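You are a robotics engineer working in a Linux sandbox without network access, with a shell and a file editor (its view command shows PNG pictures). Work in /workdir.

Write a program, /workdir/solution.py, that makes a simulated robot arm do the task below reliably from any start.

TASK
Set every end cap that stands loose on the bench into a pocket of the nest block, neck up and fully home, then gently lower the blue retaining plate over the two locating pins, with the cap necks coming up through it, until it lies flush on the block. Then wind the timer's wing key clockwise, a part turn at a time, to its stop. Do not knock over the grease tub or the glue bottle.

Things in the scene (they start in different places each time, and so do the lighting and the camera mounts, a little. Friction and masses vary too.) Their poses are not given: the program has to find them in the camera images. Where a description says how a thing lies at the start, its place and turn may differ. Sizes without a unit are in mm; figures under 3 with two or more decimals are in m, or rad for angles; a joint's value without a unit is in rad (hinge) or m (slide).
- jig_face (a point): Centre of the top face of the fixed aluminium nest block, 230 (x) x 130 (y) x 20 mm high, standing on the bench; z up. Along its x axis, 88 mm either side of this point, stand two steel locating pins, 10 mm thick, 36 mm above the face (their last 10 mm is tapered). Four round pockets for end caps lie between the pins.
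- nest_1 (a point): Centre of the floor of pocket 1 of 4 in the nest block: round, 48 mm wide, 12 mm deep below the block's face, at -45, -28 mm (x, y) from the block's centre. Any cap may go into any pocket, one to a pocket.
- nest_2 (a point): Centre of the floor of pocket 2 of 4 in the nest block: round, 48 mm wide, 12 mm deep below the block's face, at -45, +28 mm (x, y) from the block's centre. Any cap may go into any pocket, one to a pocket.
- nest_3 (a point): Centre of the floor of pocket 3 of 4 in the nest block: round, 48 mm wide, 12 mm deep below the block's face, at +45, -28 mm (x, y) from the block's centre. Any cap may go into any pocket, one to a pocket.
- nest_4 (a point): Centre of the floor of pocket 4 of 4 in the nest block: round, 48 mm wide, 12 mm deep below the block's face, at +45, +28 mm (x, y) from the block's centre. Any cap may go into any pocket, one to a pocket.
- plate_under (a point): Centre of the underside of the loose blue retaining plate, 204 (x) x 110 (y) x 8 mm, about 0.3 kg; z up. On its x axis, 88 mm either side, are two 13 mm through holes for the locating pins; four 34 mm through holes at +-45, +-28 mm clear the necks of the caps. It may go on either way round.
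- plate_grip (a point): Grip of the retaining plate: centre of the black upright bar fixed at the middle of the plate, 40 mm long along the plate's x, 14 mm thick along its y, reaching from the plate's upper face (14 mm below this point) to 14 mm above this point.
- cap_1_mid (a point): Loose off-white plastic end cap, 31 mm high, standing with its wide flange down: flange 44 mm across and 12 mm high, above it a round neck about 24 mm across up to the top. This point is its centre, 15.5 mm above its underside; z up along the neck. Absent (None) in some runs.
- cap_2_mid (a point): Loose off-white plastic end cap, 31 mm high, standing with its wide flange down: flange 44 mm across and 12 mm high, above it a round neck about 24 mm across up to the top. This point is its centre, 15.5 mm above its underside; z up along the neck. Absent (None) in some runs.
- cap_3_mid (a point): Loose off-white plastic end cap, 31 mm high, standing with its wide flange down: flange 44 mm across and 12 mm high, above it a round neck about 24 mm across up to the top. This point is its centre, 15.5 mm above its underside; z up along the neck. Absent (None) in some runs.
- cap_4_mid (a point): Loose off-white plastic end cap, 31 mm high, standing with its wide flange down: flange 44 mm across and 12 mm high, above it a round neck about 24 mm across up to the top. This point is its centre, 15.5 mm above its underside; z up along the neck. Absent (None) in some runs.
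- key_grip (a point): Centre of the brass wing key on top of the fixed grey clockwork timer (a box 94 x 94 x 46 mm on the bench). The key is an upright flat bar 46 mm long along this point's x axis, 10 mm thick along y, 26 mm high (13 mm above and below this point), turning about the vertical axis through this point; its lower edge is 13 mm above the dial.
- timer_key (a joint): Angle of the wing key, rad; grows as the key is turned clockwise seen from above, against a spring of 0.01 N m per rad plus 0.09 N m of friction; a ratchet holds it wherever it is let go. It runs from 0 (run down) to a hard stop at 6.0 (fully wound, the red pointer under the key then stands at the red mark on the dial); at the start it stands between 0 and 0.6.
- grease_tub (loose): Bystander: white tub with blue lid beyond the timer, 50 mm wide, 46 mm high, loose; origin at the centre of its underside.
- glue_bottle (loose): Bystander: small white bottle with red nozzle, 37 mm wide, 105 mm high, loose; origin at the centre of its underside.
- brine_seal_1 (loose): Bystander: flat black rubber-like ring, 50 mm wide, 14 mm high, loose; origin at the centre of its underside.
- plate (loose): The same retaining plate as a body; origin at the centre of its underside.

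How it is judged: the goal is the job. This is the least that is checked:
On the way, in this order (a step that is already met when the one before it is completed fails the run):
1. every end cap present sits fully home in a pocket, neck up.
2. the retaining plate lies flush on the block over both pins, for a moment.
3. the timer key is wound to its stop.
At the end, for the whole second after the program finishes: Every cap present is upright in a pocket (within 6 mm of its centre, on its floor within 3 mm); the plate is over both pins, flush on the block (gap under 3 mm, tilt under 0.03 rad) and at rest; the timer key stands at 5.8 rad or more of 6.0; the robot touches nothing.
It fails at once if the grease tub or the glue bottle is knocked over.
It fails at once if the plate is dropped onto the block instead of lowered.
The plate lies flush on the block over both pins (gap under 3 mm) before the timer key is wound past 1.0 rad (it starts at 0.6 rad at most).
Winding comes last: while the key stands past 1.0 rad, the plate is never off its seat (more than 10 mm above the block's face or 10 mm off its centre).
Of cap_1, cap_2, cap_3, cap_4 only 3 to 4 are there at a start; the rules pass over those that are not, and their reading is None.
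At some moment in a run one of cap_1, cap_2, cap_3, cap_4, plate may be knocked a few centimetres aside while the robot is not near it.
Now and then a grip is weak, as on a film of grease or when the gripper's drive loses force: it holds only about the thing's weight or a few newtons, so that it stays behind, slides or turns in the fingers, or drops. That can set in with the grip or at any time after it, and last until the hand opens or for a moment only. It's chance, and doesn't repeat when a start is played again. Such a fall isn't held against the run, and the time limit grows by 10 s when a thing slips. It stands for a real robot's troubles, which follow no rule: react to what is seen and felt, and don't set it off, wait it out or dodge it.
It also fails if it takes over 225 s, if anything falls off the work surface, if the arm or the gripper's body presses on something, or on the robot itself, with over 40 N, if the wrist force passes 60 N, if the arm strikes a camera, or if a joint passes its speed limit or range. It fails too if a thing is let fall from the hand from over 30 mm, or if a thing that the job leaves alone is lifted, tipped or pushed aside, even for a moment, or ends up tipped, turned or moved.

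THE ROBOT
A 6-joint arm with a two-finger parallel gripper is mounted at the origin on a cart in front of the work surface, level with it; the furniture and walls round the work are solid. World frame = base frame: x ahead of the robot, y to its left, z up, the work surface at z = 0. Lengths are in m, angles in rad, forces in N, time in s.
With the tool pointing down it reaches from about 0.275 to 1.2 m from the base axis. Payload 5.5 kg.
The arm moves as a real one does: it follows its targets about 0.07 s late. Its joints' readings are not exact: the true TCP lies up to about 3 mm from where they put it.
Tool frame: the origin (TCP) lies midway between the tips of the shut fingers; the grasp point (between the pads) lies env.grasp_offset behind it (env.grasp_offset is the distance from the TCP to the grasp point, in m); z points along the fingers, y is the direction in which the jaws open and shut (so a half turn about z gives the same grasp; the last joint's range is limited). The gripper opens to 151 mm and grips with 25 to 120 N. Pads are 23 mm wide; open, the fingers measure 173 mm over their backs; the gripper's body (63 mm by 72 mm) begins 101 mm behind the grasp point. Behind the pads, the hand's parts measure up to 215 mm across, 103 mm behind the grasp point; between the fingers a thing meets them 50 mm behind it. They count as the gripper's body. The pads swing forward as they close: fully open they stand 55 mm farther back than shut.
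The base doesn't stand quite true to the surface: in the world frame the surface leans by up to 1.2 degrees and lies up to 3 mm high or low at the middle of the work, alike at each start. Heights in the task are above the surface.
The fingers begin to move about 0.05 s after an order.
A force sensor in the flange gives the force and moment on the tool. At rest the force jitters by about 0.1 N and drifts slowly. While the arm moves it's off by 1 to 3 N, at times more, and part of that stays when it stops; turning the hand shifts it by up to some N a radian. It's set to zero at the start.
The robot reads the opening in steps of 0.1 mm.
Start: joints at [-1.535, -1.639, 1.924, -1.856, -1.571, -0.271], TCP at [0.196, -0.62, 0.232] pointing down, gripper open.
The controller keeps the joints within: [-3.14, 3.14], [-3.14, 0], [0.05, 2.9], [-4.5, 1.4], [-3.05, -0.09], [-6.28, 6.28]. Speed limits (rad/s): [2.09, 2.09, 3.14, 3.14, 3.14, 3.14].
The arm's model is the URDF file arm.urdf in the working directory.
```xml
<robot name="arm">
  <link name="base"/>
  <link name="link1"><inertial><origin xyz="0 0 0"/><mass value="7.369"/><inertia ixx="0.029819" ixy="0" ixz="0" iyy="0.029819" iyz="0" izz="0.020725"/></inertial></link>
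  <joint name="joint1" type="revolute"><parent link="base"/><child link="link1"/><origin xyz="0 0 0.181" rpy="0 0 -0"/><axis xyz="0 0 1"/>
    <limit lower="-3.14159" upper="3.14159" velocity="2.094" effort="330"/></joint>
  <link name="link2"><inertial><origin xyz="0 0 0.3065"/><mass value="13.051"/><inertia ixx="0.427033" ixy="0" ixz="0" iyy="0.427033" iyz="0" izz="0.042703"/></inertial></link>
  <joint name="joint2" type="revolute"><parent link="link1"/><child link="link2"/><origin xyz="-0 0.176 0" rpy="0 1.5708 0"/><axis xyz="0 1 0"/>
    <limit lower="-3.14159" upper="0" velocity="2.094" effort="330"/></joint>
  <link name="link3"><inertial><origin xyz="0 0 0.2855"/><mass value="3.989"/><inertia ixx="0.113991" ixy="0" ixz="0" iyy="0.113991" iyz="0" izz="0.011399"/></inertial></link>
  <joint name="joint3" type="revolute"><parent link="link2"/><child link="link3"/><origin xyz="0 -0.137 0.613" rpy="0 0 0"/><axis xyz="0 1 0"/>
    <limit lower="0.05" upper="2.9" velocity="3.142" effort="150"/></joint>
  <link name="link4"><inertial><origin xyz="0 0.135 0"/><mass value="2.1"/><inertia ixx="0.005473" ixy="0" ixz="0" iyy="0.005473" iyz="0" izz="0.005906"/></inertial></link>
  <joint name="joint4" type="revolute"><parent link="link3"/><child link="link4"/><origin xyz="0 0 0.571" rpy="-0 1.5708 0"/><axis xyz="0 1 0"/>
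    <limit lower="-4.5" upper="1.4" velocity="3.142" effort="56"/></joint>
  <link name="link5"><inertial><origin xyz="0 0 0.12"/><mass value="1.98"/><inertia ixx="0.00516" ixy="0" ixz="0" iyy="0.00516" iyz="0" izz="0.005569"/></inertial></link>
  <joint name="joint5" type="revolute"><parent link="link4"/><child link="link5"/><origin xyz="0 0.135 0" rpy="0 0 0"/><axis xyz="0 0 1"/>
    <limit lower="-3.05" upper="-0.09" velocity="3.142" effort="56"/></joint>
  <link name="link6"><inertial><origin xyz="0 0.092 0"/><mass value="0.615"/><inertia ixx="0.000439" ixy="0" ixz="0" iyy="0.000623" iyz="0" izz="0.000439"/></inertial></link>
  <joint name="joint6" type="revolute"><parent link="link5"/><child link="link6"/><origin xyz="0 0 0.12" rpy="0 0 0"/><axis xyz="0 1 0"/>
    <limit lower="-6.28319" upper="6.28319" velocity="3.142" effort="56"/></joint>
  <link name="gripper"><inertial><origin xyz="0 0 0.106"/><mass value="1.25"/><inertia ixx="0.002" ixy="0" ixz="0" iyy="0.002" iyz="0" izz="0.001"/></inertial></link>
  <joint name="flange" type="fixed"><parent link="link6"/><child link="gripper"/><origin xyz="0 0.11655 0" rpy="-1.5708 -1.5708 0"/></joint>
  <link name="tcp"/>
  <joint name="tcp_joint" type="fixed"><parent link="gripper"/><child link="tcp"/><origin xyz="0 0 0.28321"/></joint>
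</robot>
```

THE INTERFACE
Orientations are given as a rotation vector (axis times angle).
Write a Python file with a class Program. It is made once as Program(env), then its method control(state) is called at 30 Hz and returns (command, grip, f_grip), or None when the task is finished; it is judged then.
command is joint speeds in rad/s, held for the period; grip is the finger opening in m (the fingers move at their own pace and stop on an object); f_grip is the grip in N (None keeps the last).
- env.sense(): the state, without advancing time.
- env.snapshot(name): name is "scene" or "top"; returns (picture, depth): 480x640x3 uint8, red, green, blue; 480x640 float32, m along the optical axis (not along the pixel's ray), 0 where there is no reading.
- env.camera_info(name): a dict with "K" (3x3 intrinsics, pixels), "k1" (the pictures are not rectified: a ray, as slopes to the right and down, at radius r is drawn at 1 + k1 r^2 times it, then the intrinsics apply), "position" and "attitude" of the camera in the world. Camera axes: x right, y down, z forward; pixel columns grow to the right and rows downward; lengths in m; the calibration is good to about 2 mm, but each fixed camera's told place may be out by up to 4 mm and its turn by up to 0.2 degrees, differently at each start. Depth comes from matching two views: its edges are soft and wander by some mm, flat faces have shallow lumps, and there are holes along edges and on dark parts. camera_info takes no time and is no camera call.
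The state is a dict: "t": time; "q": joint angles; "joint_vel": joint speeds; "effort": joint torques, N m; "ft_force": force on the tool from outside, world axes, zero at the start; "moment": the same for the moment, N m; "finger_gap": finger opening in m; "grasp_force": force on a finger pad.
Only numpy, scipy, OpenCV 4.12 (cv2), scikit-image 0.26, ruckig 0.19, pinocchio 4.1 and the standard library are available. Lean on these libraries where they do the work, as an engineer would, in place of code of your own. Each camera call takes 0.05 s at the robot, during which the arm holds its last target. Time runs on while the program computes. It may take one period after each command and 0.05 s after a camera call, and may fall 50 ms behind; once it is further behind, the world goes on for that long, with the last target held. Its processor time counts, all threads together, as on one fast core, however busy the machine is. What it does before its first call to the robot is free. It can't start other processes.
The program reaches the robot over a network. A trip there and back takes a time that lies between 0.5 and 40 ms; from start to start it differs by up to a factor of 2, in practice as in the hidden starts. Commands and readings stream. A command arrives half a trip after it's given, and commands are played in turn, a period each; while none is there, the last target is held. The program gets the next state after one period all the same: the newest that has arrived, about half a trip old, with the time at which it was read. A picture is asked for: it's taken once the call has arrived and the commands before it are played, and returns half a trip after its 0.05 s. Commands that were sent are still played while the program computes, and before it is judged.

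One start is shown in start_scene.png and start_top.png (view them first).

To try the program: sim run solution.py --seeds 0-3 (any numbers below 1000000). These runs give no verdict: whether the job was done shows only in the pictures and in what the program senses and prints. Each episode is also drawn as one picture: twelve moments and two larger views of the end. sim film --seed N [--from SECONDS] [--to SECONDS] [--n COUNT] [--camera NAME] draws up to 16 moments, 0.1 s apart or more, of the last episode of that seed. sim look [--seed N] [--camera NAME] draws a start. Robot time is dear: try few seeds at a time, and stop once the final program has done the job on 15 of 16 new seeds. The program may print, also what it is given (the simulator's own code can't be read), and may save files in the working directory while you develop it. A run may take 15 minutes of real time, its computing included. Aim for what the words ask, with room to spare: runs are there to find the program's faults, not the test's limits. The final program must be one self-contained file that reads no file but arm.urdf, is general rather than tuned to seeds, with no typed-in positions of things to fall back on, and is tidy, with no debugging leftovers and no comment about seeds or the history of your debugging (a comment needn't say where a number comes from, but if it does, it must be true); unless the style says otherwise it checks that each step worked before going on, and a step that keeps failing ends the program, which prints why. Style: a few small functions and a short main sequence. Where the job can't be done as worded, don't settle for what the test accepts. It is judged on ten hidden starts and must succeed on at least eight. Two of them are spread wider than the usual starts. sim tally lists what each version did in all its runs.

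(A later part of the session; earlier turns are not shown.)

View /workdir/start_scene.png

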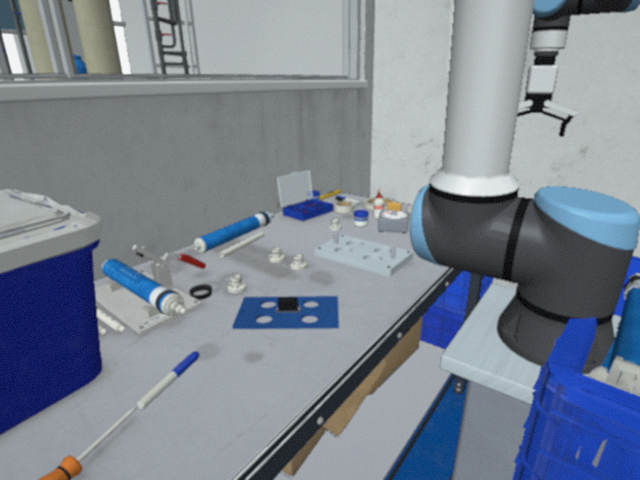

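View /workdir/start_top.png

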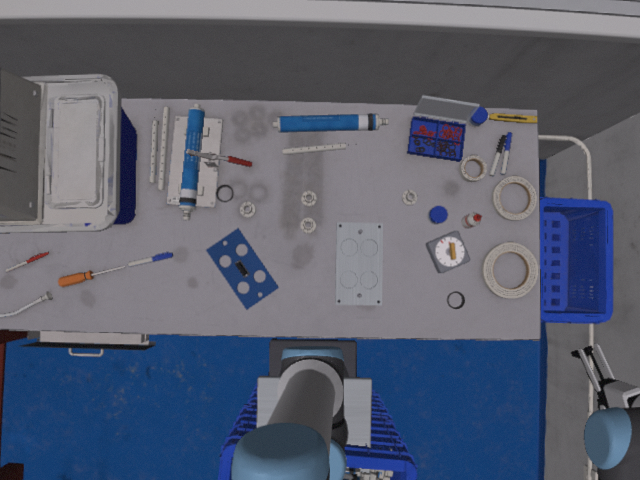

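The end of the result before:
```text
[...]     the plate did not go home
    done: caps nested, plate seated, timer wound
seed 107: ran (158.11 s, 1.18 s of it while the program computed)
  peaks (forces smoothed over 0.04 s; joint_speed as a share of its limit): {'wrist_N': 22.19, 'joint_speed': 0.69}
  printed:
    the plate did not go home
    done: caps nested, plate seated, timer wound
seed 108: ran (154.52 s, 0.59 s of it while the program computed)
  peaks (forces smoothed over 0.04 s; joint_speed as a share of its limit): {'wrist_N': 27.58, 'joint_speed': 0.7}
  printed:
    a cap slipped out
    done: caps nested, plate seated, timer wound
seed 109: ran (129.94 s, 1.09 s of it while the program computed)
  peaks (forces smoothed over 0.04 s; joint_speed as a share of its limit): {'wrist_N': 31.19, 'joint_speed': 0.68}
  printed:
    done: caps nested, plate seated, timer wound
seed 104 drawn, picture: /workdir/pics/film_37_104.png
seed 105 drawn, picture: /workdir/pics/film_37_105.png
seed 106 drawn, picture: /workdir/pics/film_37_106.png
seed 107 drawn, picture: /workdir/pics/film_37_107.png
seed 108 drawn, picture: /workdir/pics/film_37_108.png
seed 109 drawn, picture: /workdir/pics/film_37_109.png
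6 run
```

```bash
cd /workdir; sim film --seed 101 --from 97 --to 110 --n 16; sim tally | tail -3; cat solution.py trace.txt > dbg.py; sim run dbg.py --seeds 106 | grep -v "find_caps\|lower 0.0150"
```

```text
picture: /workdir/pics/part_2_101.png
version 8, dbg2.py: 1 runs, on seeds 8; peak wrist force 63 N, highest fall 0 mm, largest shift of a thing to be left alone 0 mm
version 9, dbg2.py: 1 runs, on seeds 8; peak wrist force 31 N, highest fall 3 mm, largest shift of a thing to be left alone 0 mm
version 10, solution.py as it stands: 11 runs, on seeds 8,100-109; peak wrist force 31 N, highest fall 42 mm, largest shift of a thing to be left alone 0 mm
seed 106: ran (128.69 s, 0.73 s of it while the program computed)
  peaks (forces smoothed over 0.04 s; joint_speed as a share of its limit): {'wrist_N': 22.62, 'joint_speed': 0.7}
  printed:
    0.3 find_block [ 0.475  -0.1034 -0.0234]
    5.2 lower 0.0191 dxy [-0.2  0.1] gap 0.0 F 28
    5.2 find_block [ 0.475  -0.1034 -0.0235]
    8.8 lower 0.0500 dxy [0. 0.] gap 35.9 F 2
    19.9 lower 0.0500 dxy [0. 0.] gap 22.0 F 2
    22.7 survey_block [ 0.4738 -0.0993 -0.0224] dxy  gap 22.0 F 29
    30.9 pick True dxy  gap 22.7 F 11
    37.6 lower 0.0229 dxy [0. 0.] gap 22.6 F 14
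    37.6 insert True dxy [0. 0.] gap 22.6 F 13
    46.1 pick True dxy  gap 22.6 F 9
    52.6 lower 0.0229 dxy [0. 0.] gap 22.6 F 15
    52.6 insert True dxy [0. 0.] gap 22.6 F 13
    61.9 pick True dxy  gap 22.0 F 9
    68.2 lower 0.0222 dxy [-0.  0.] gap 22.0 F 16
    68.2 insert True dxy [-0.  0.] gap 22.0 F 13
    70.7 find_plate ([0.4398 0.2489 2.6125] 0.0000)
    70.7 plan_plate ((the plate 0.0140 0.0420 70 0.0360 0.0130 0.0250 (0.1350 0.0800) 0) [0.4398 0.2489])
    77.0 lower 0.0130 dxy [0. 0.] gap 42.0 F 3
    78.4 pick True dxy  gap 10.0 F 27
    89.9 lower 0.0332 dxy [-0.  0.] gap 9.8 F 14
    89.9 insert True dxy [-0.  0.] gap 9.8 F 14
    92.4 find_plate ([ 0.4742 -0.0995  3.1184] 0.0194)
    92.4 find_dial [ 0.3507 -0.2594  0.2   ]
    92.4 left_to_wind 5.4284
    97.1 lower 0.0660 dxy [0. 0.] gap 26.0 F 2
    98.2 pick True dxy  gap 6.8 F 24
    100.3 twist False dxy [0. 0.] gap 6.7 F 4
    103.1 left_to_wind 3.3466
    108.5 lower 0.0660 dxy [0. 0.] gap 26.0 F 2
    109.6 pick True dxy  gap 6.8 F 23
    111.6 twist False dxy [-0.1  0.4] gap 6.8 F 9
    116.2 left_to_wind 1.2496
    120.9 lower 0.0660 dxy [0. 0.] gap 26.0 F 2
    122.0 pick True dxy  gap 6.7 F 18
    124.1 twist True dxy [-0.4  0.2] gap 6.7 F 10
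    127.1 left_to_wind 0.0231
    done: caps nested, plate seated, timer wound
    saved runs/3296
seed 106 drawn, picture: /workdir/pics/film_38_106.png
1 run
```

View /workdir/pics/part_2_101.png

```bash
cd /workdir; python - <<'E'
import cv2,numpy as np
f=[f'pics/film_31_{i}.png' for i in (100,102)]+[f'pics/film_37_{i}.png' for i in (104,105,108)]
cv2.imwrite('z.png',np.vstack([np.hstack([cv2.imread(p)[r*225:r*225+150,c*300+40:c*300+240] for r in (0,1) for c in range(4)]) for p in f]))
E
```

View /workdir/z.png

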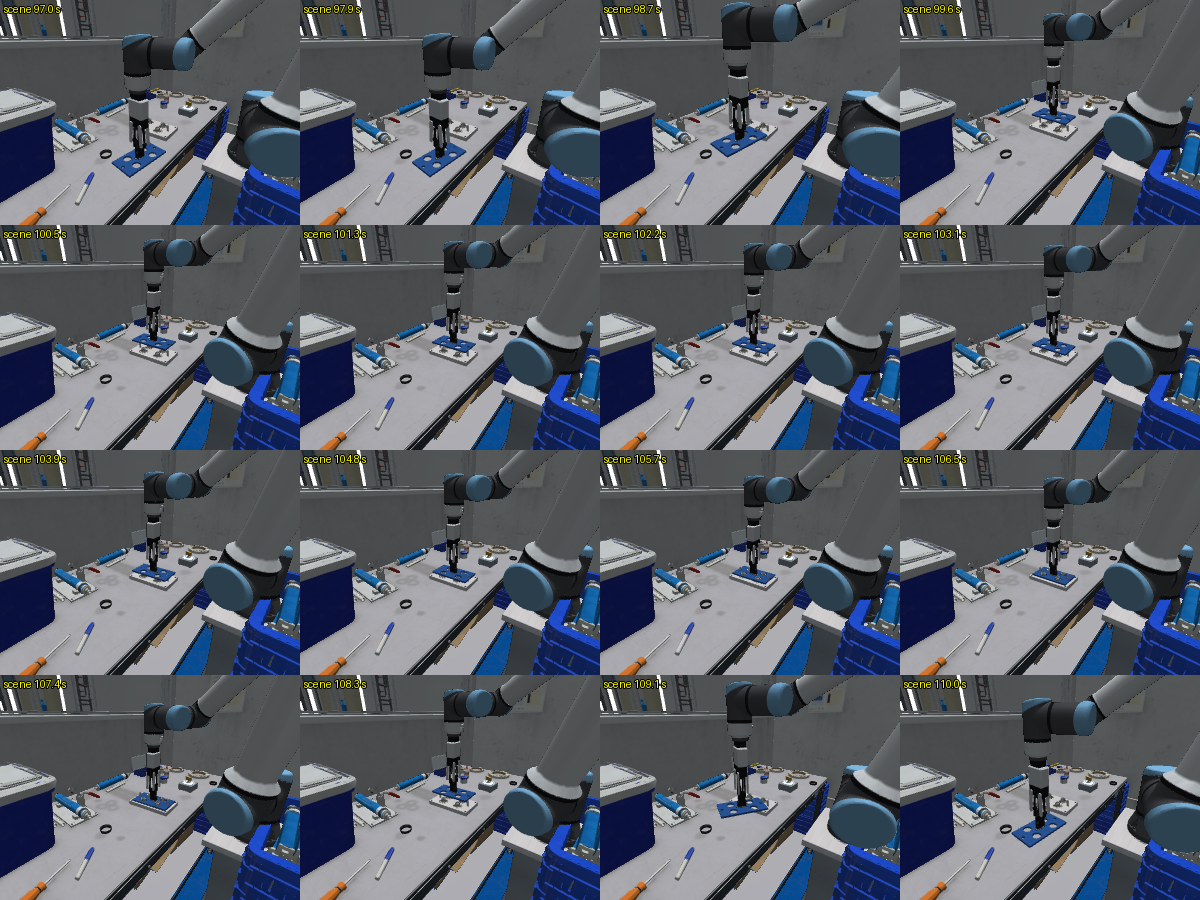

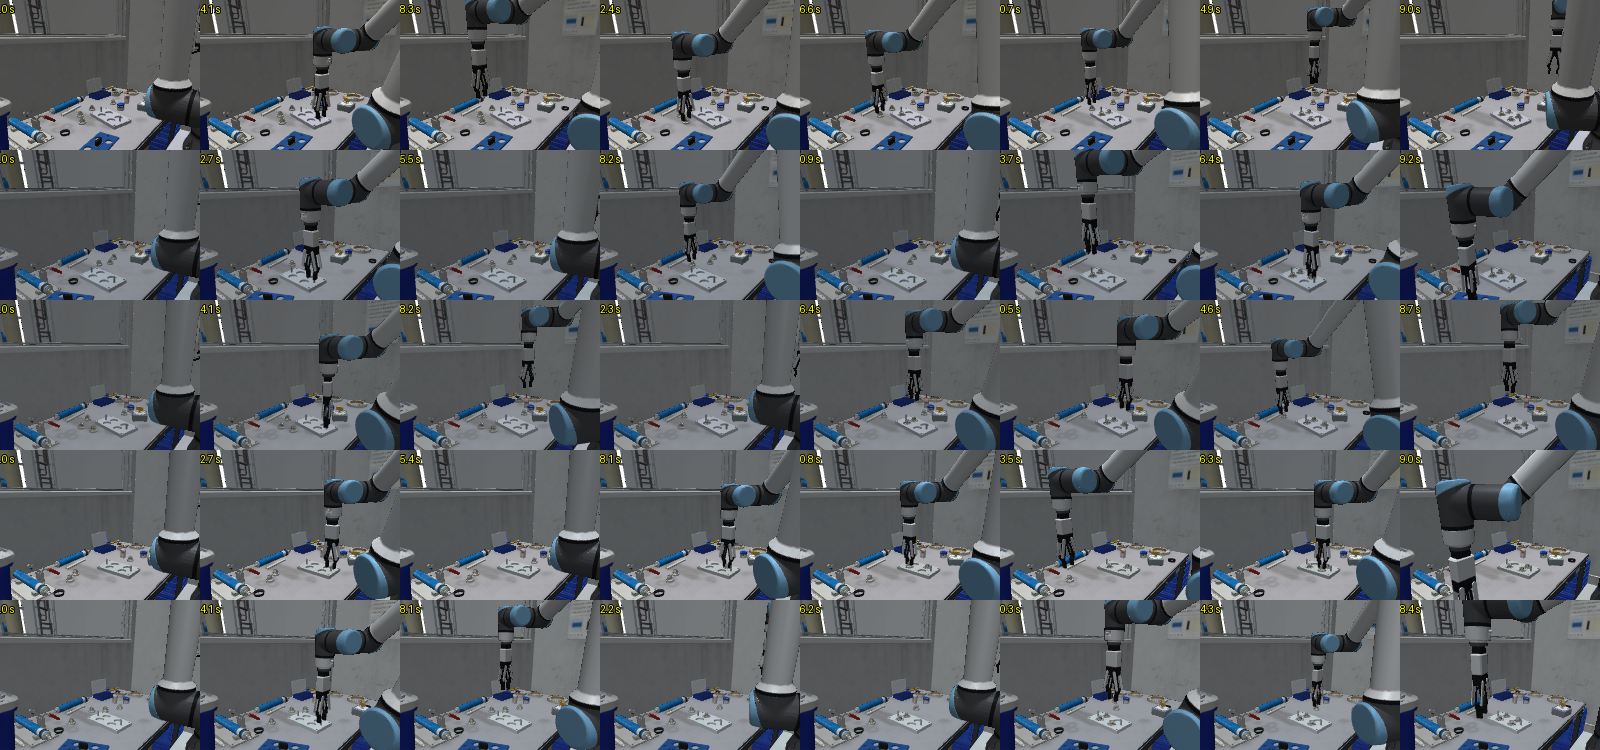

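```bash
cd /workdir; sim run solution.py --seeds 110-115 --film; sim tally | tail -2; python - <<'E'
import cv2,numpy as np,glob
ims=[];im2=[]
for i in range(100,116):
    f=[p for p in sorted(glob.glob(f'pics/film_*_{i}.png')) if 'film_38' not in p][-1];a=cv2.imread(f)
    b=cv2.resize(a[840:1010,235:495],None,fx=1.55,fy=1.55,interpolation=cv2.INTER_CUBIC);cv2.putText(b,str(i),(3,15),0,.5,(0,255,255));ims.append(b)
    b=cv2.resize(a[860:990,830:1030],None,fx=2,fy=2,interpolation=cv2.INTER_CUBIC);cv2.putText(b,str(i),(3,15),0,.5,(0,255,255));im2.append(b)
cv2.imwrite('z.png',np.vstack([np.hstack(ims[r*4:r*4+4]) for r in range(4)]))
cv2.imwrite('all.png',np.vstack([np.hstack(im2[r*4:r*4+4]) for r in range(4)]))
E
```

View /workdir/z.png

View /workdir/all.png

```text
seed 110: ran (141.46 s, 0.59 s of it while the program computed)
  peaks (forces smoothed over 0.04 s; joint_speed as a share of its limit): {'wrist_N': 26.4, 'joint_speed': 0.69}
  printed:
    a cap slipped out
    done: caps nested, plate seated, timer wound
seed 111: ran (129.58 s, 0.63 s of it while the program computed)
  peaks (forces smoothed over 0.04 s; joint_speed as a share of its limit): {'wrist_N': 27.56, 'joint_speed': 0.68}
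  printed:
    done: caps nested, plate seated, timer wound
seed 112: ran (128.24 s, 0.41 s of it while the program computed)
  peaks (forces smoothed over 0.04 s; joint_speed as a share of its limit): {'wrist_N': 28.12, 'joint_speed': 0.68}
  printed:
    done: caps nested, plate seated, timer wound
seed 113: ran (151.9 s, 0.48 s of it while the program computed)
  peaks (forces smoothed over 0.04 s; joint_speed as a share of its limit): {'wrist_N': 27.95, 'joint_speed': 0.7}
  printed:
    done: caps nested, plate seated, timer wound
seed 114: ran (141.59 s, 0.6 s of it while the program computed)
  peaks (forces smoothed over 0.04 s; joint_speed as a share of its limit): {'wrist_N': 24.62, 'joint_speed': 0.69}
  printed:
    done: caps nested, plate seated, timer wound
seed 115: ran (167.87 s, 0.47 s of it while the program computed)
  peaks (forces smoothed over 0.04 s; joint_speed as a share of its limit): {'wrist_N': 22.45, 'joint_speed': 0.69}
  printed:
    the plate was missed
    the plate was missed
    done: caps nested, plate seated, timer wound
seed 110 drawn, picture: /workdir/pics/film_44_110.png
seed 111 drawn, picture: /workdir/pics/film_44_111.png
seed 112 drawn, picture: /workdir/pics/film_44_112.png
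seed 113 drawn, picture: /workdir/pics/film_44_113.png
seed 114 drawn, picture: /workdir/pics/film_44_114.png
seed 115 drawn, picture: /workdir/pics/film_44_115.png
6 run
version 10, solution.py as it stands: 17 runs, on seeds 8,100-115; peak wrist force 31 N, highest fall 42 mm, largest shift of a thing to be left alone 0 mm
version 11, dbg.py: 1 runs, on seeds 106; peak wrist force 23 N, highest fall 0 mm, largest shift of a thing to be left alone 0 mm
```

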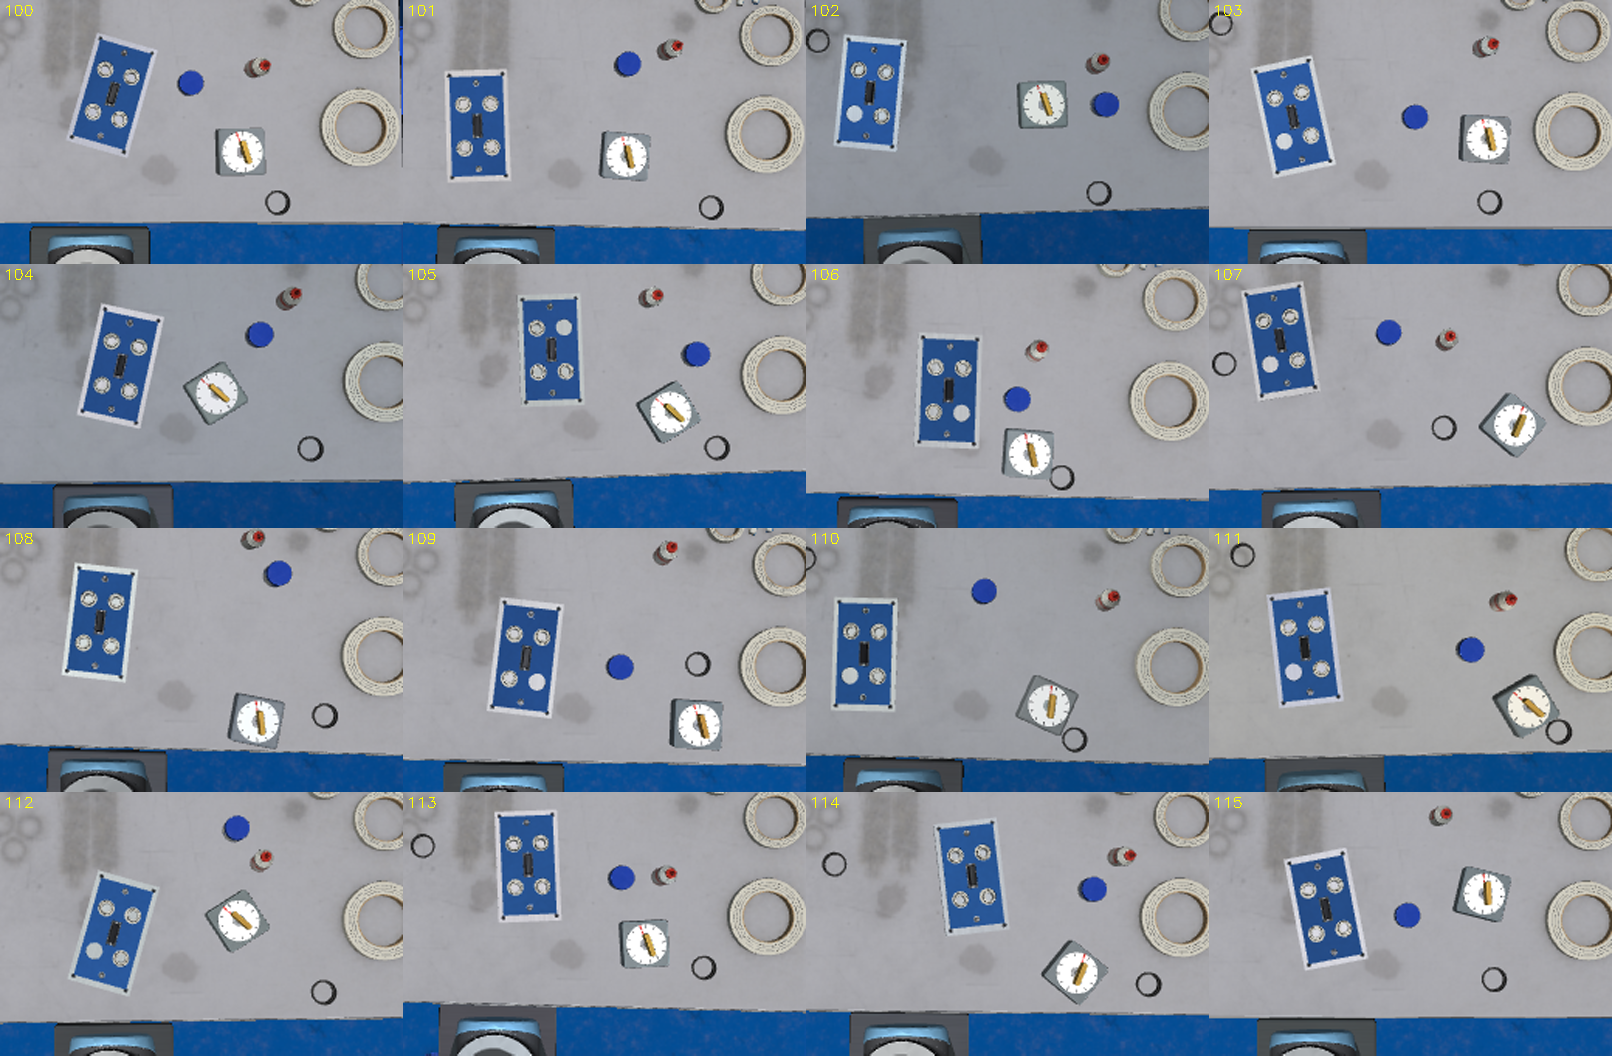

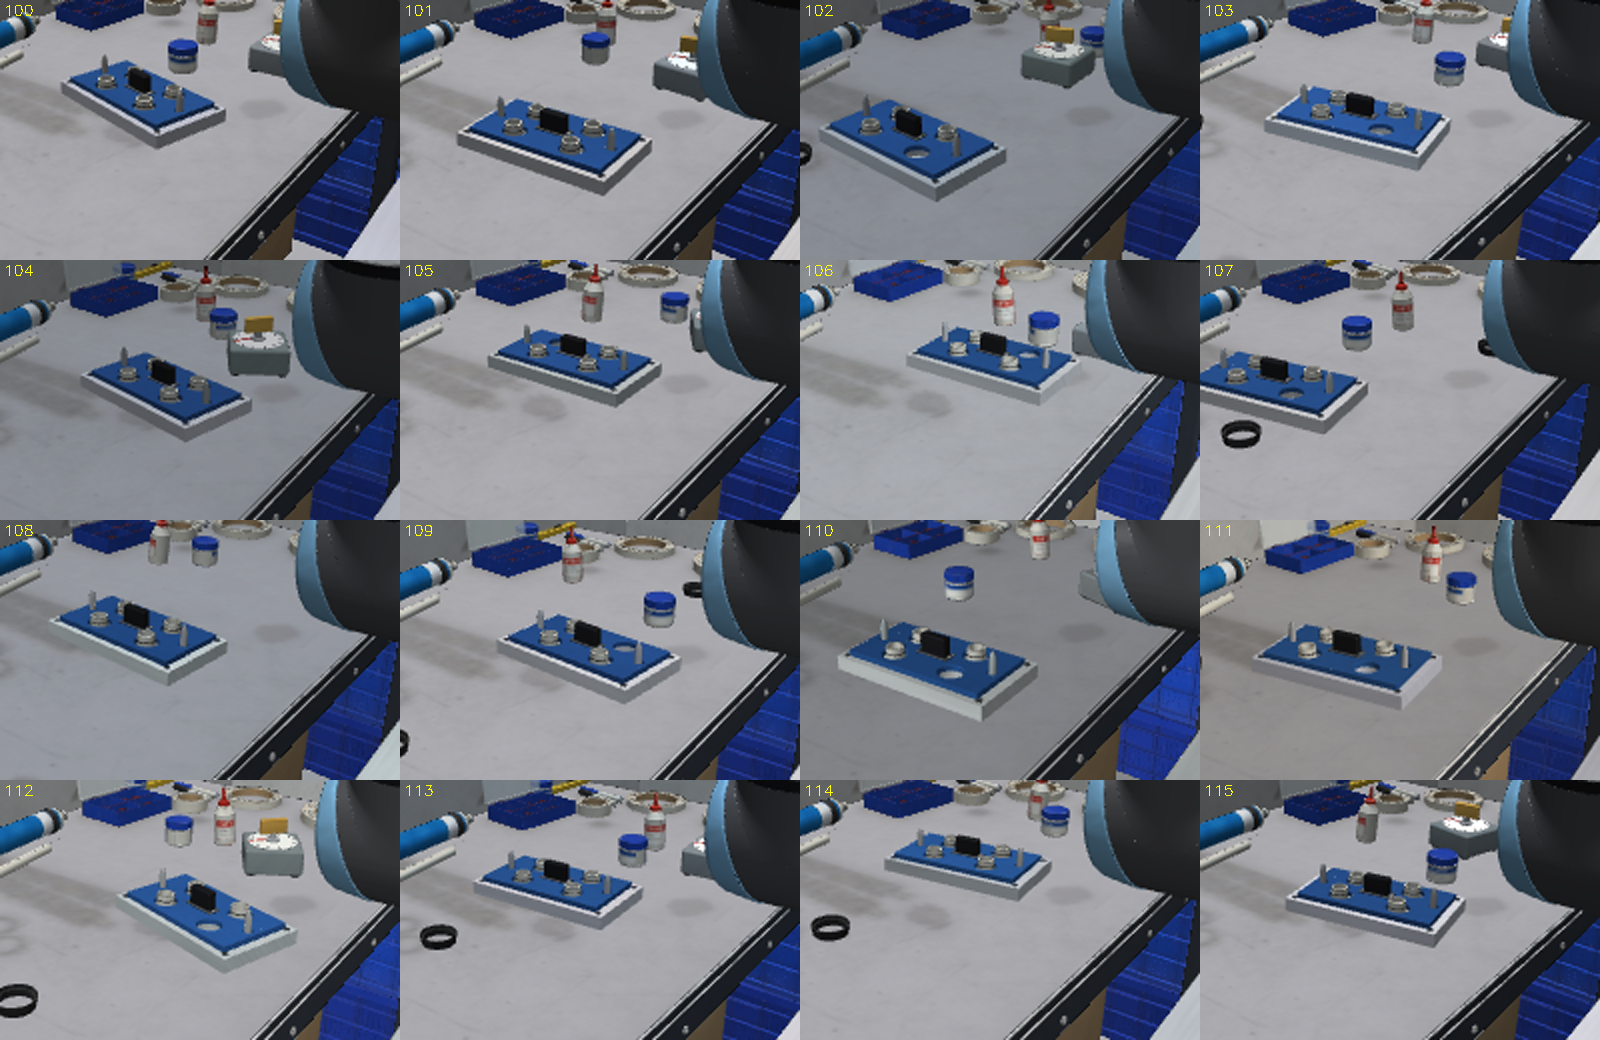

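```bash
cd /workdir; sim film --seed 115 --from 90 --to 122 --n 16; python - <<'E'
import cv2,numpy as np,glob
ims=[]
for i in (102,103,105,106,107,109,110,111,112):
    f=[p for p in sorted(glob.glob(f'pics/film_*_{i}.png')) if 'film_38' not in p][-1];a=cv2.imread(f)
    b=cv2.resize(a[760:1000,110:520],None,fx=1.2,fy=1.2,interpolation=cv2.INTER_CUBIC);cv2.putText(b,str(i),(3,15),0,.5,(0,255,255));ims.append(b)
cv2.imwrite('z.png',np.vstack([np.hstack(ims[r*3:r*3+3]) for r in range(3)]))
E
cp $(ls -t pics/part_*_115.png | head -1) all.png; grep -n -i "seed\|debug" solution.py; wc -l solution.py
```

View /workdir/z.png

View /workdir/all.png

```text
picture: /workdir/pics/part_3_115.png
648 solution.py
```

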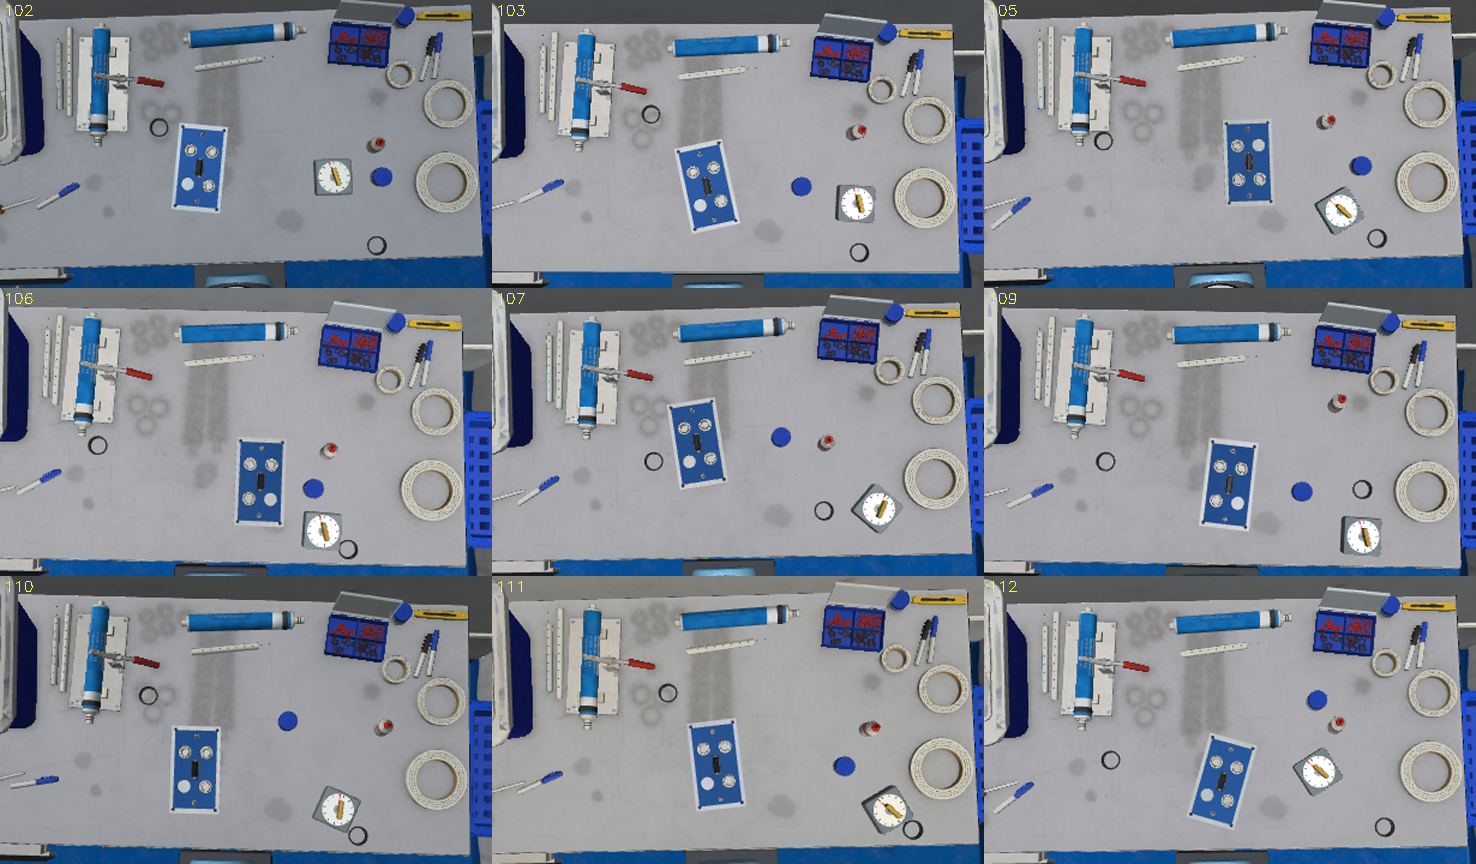

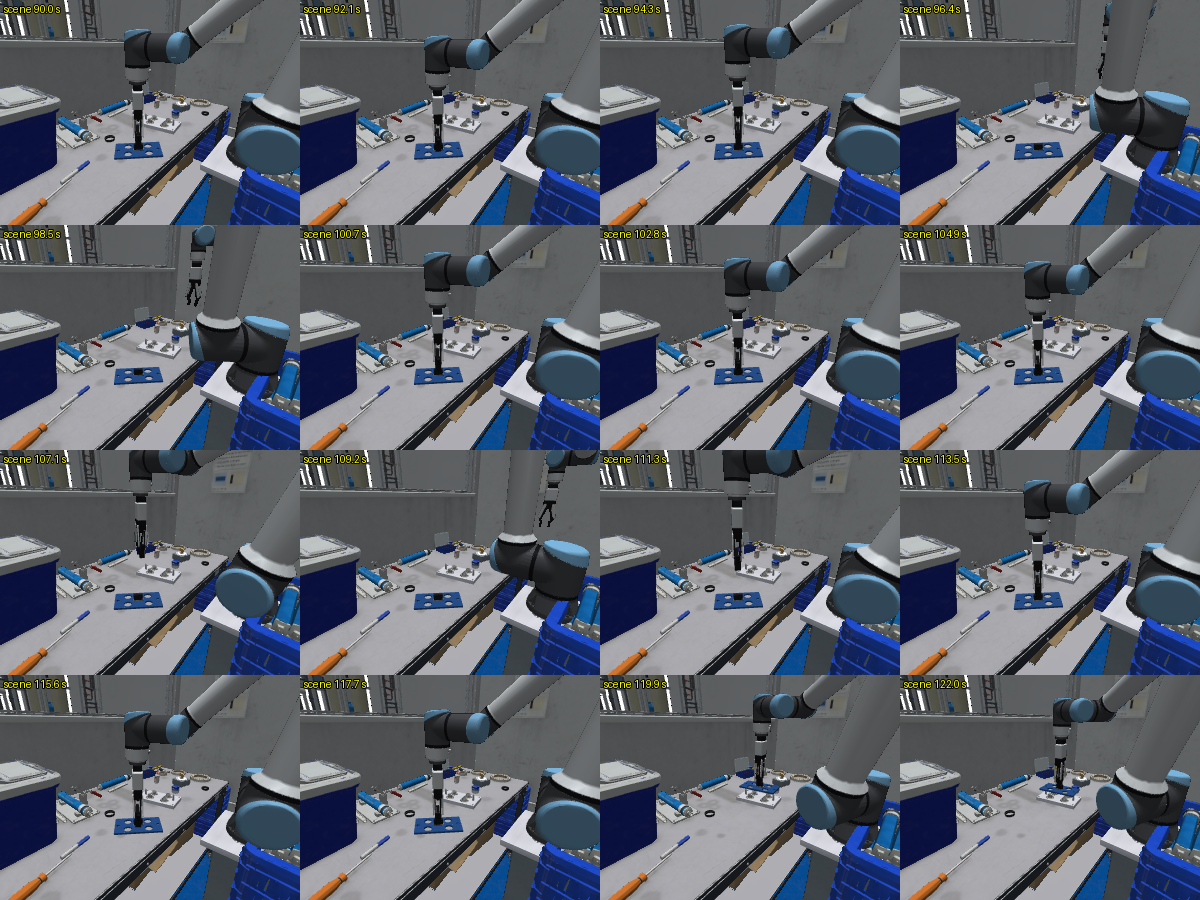

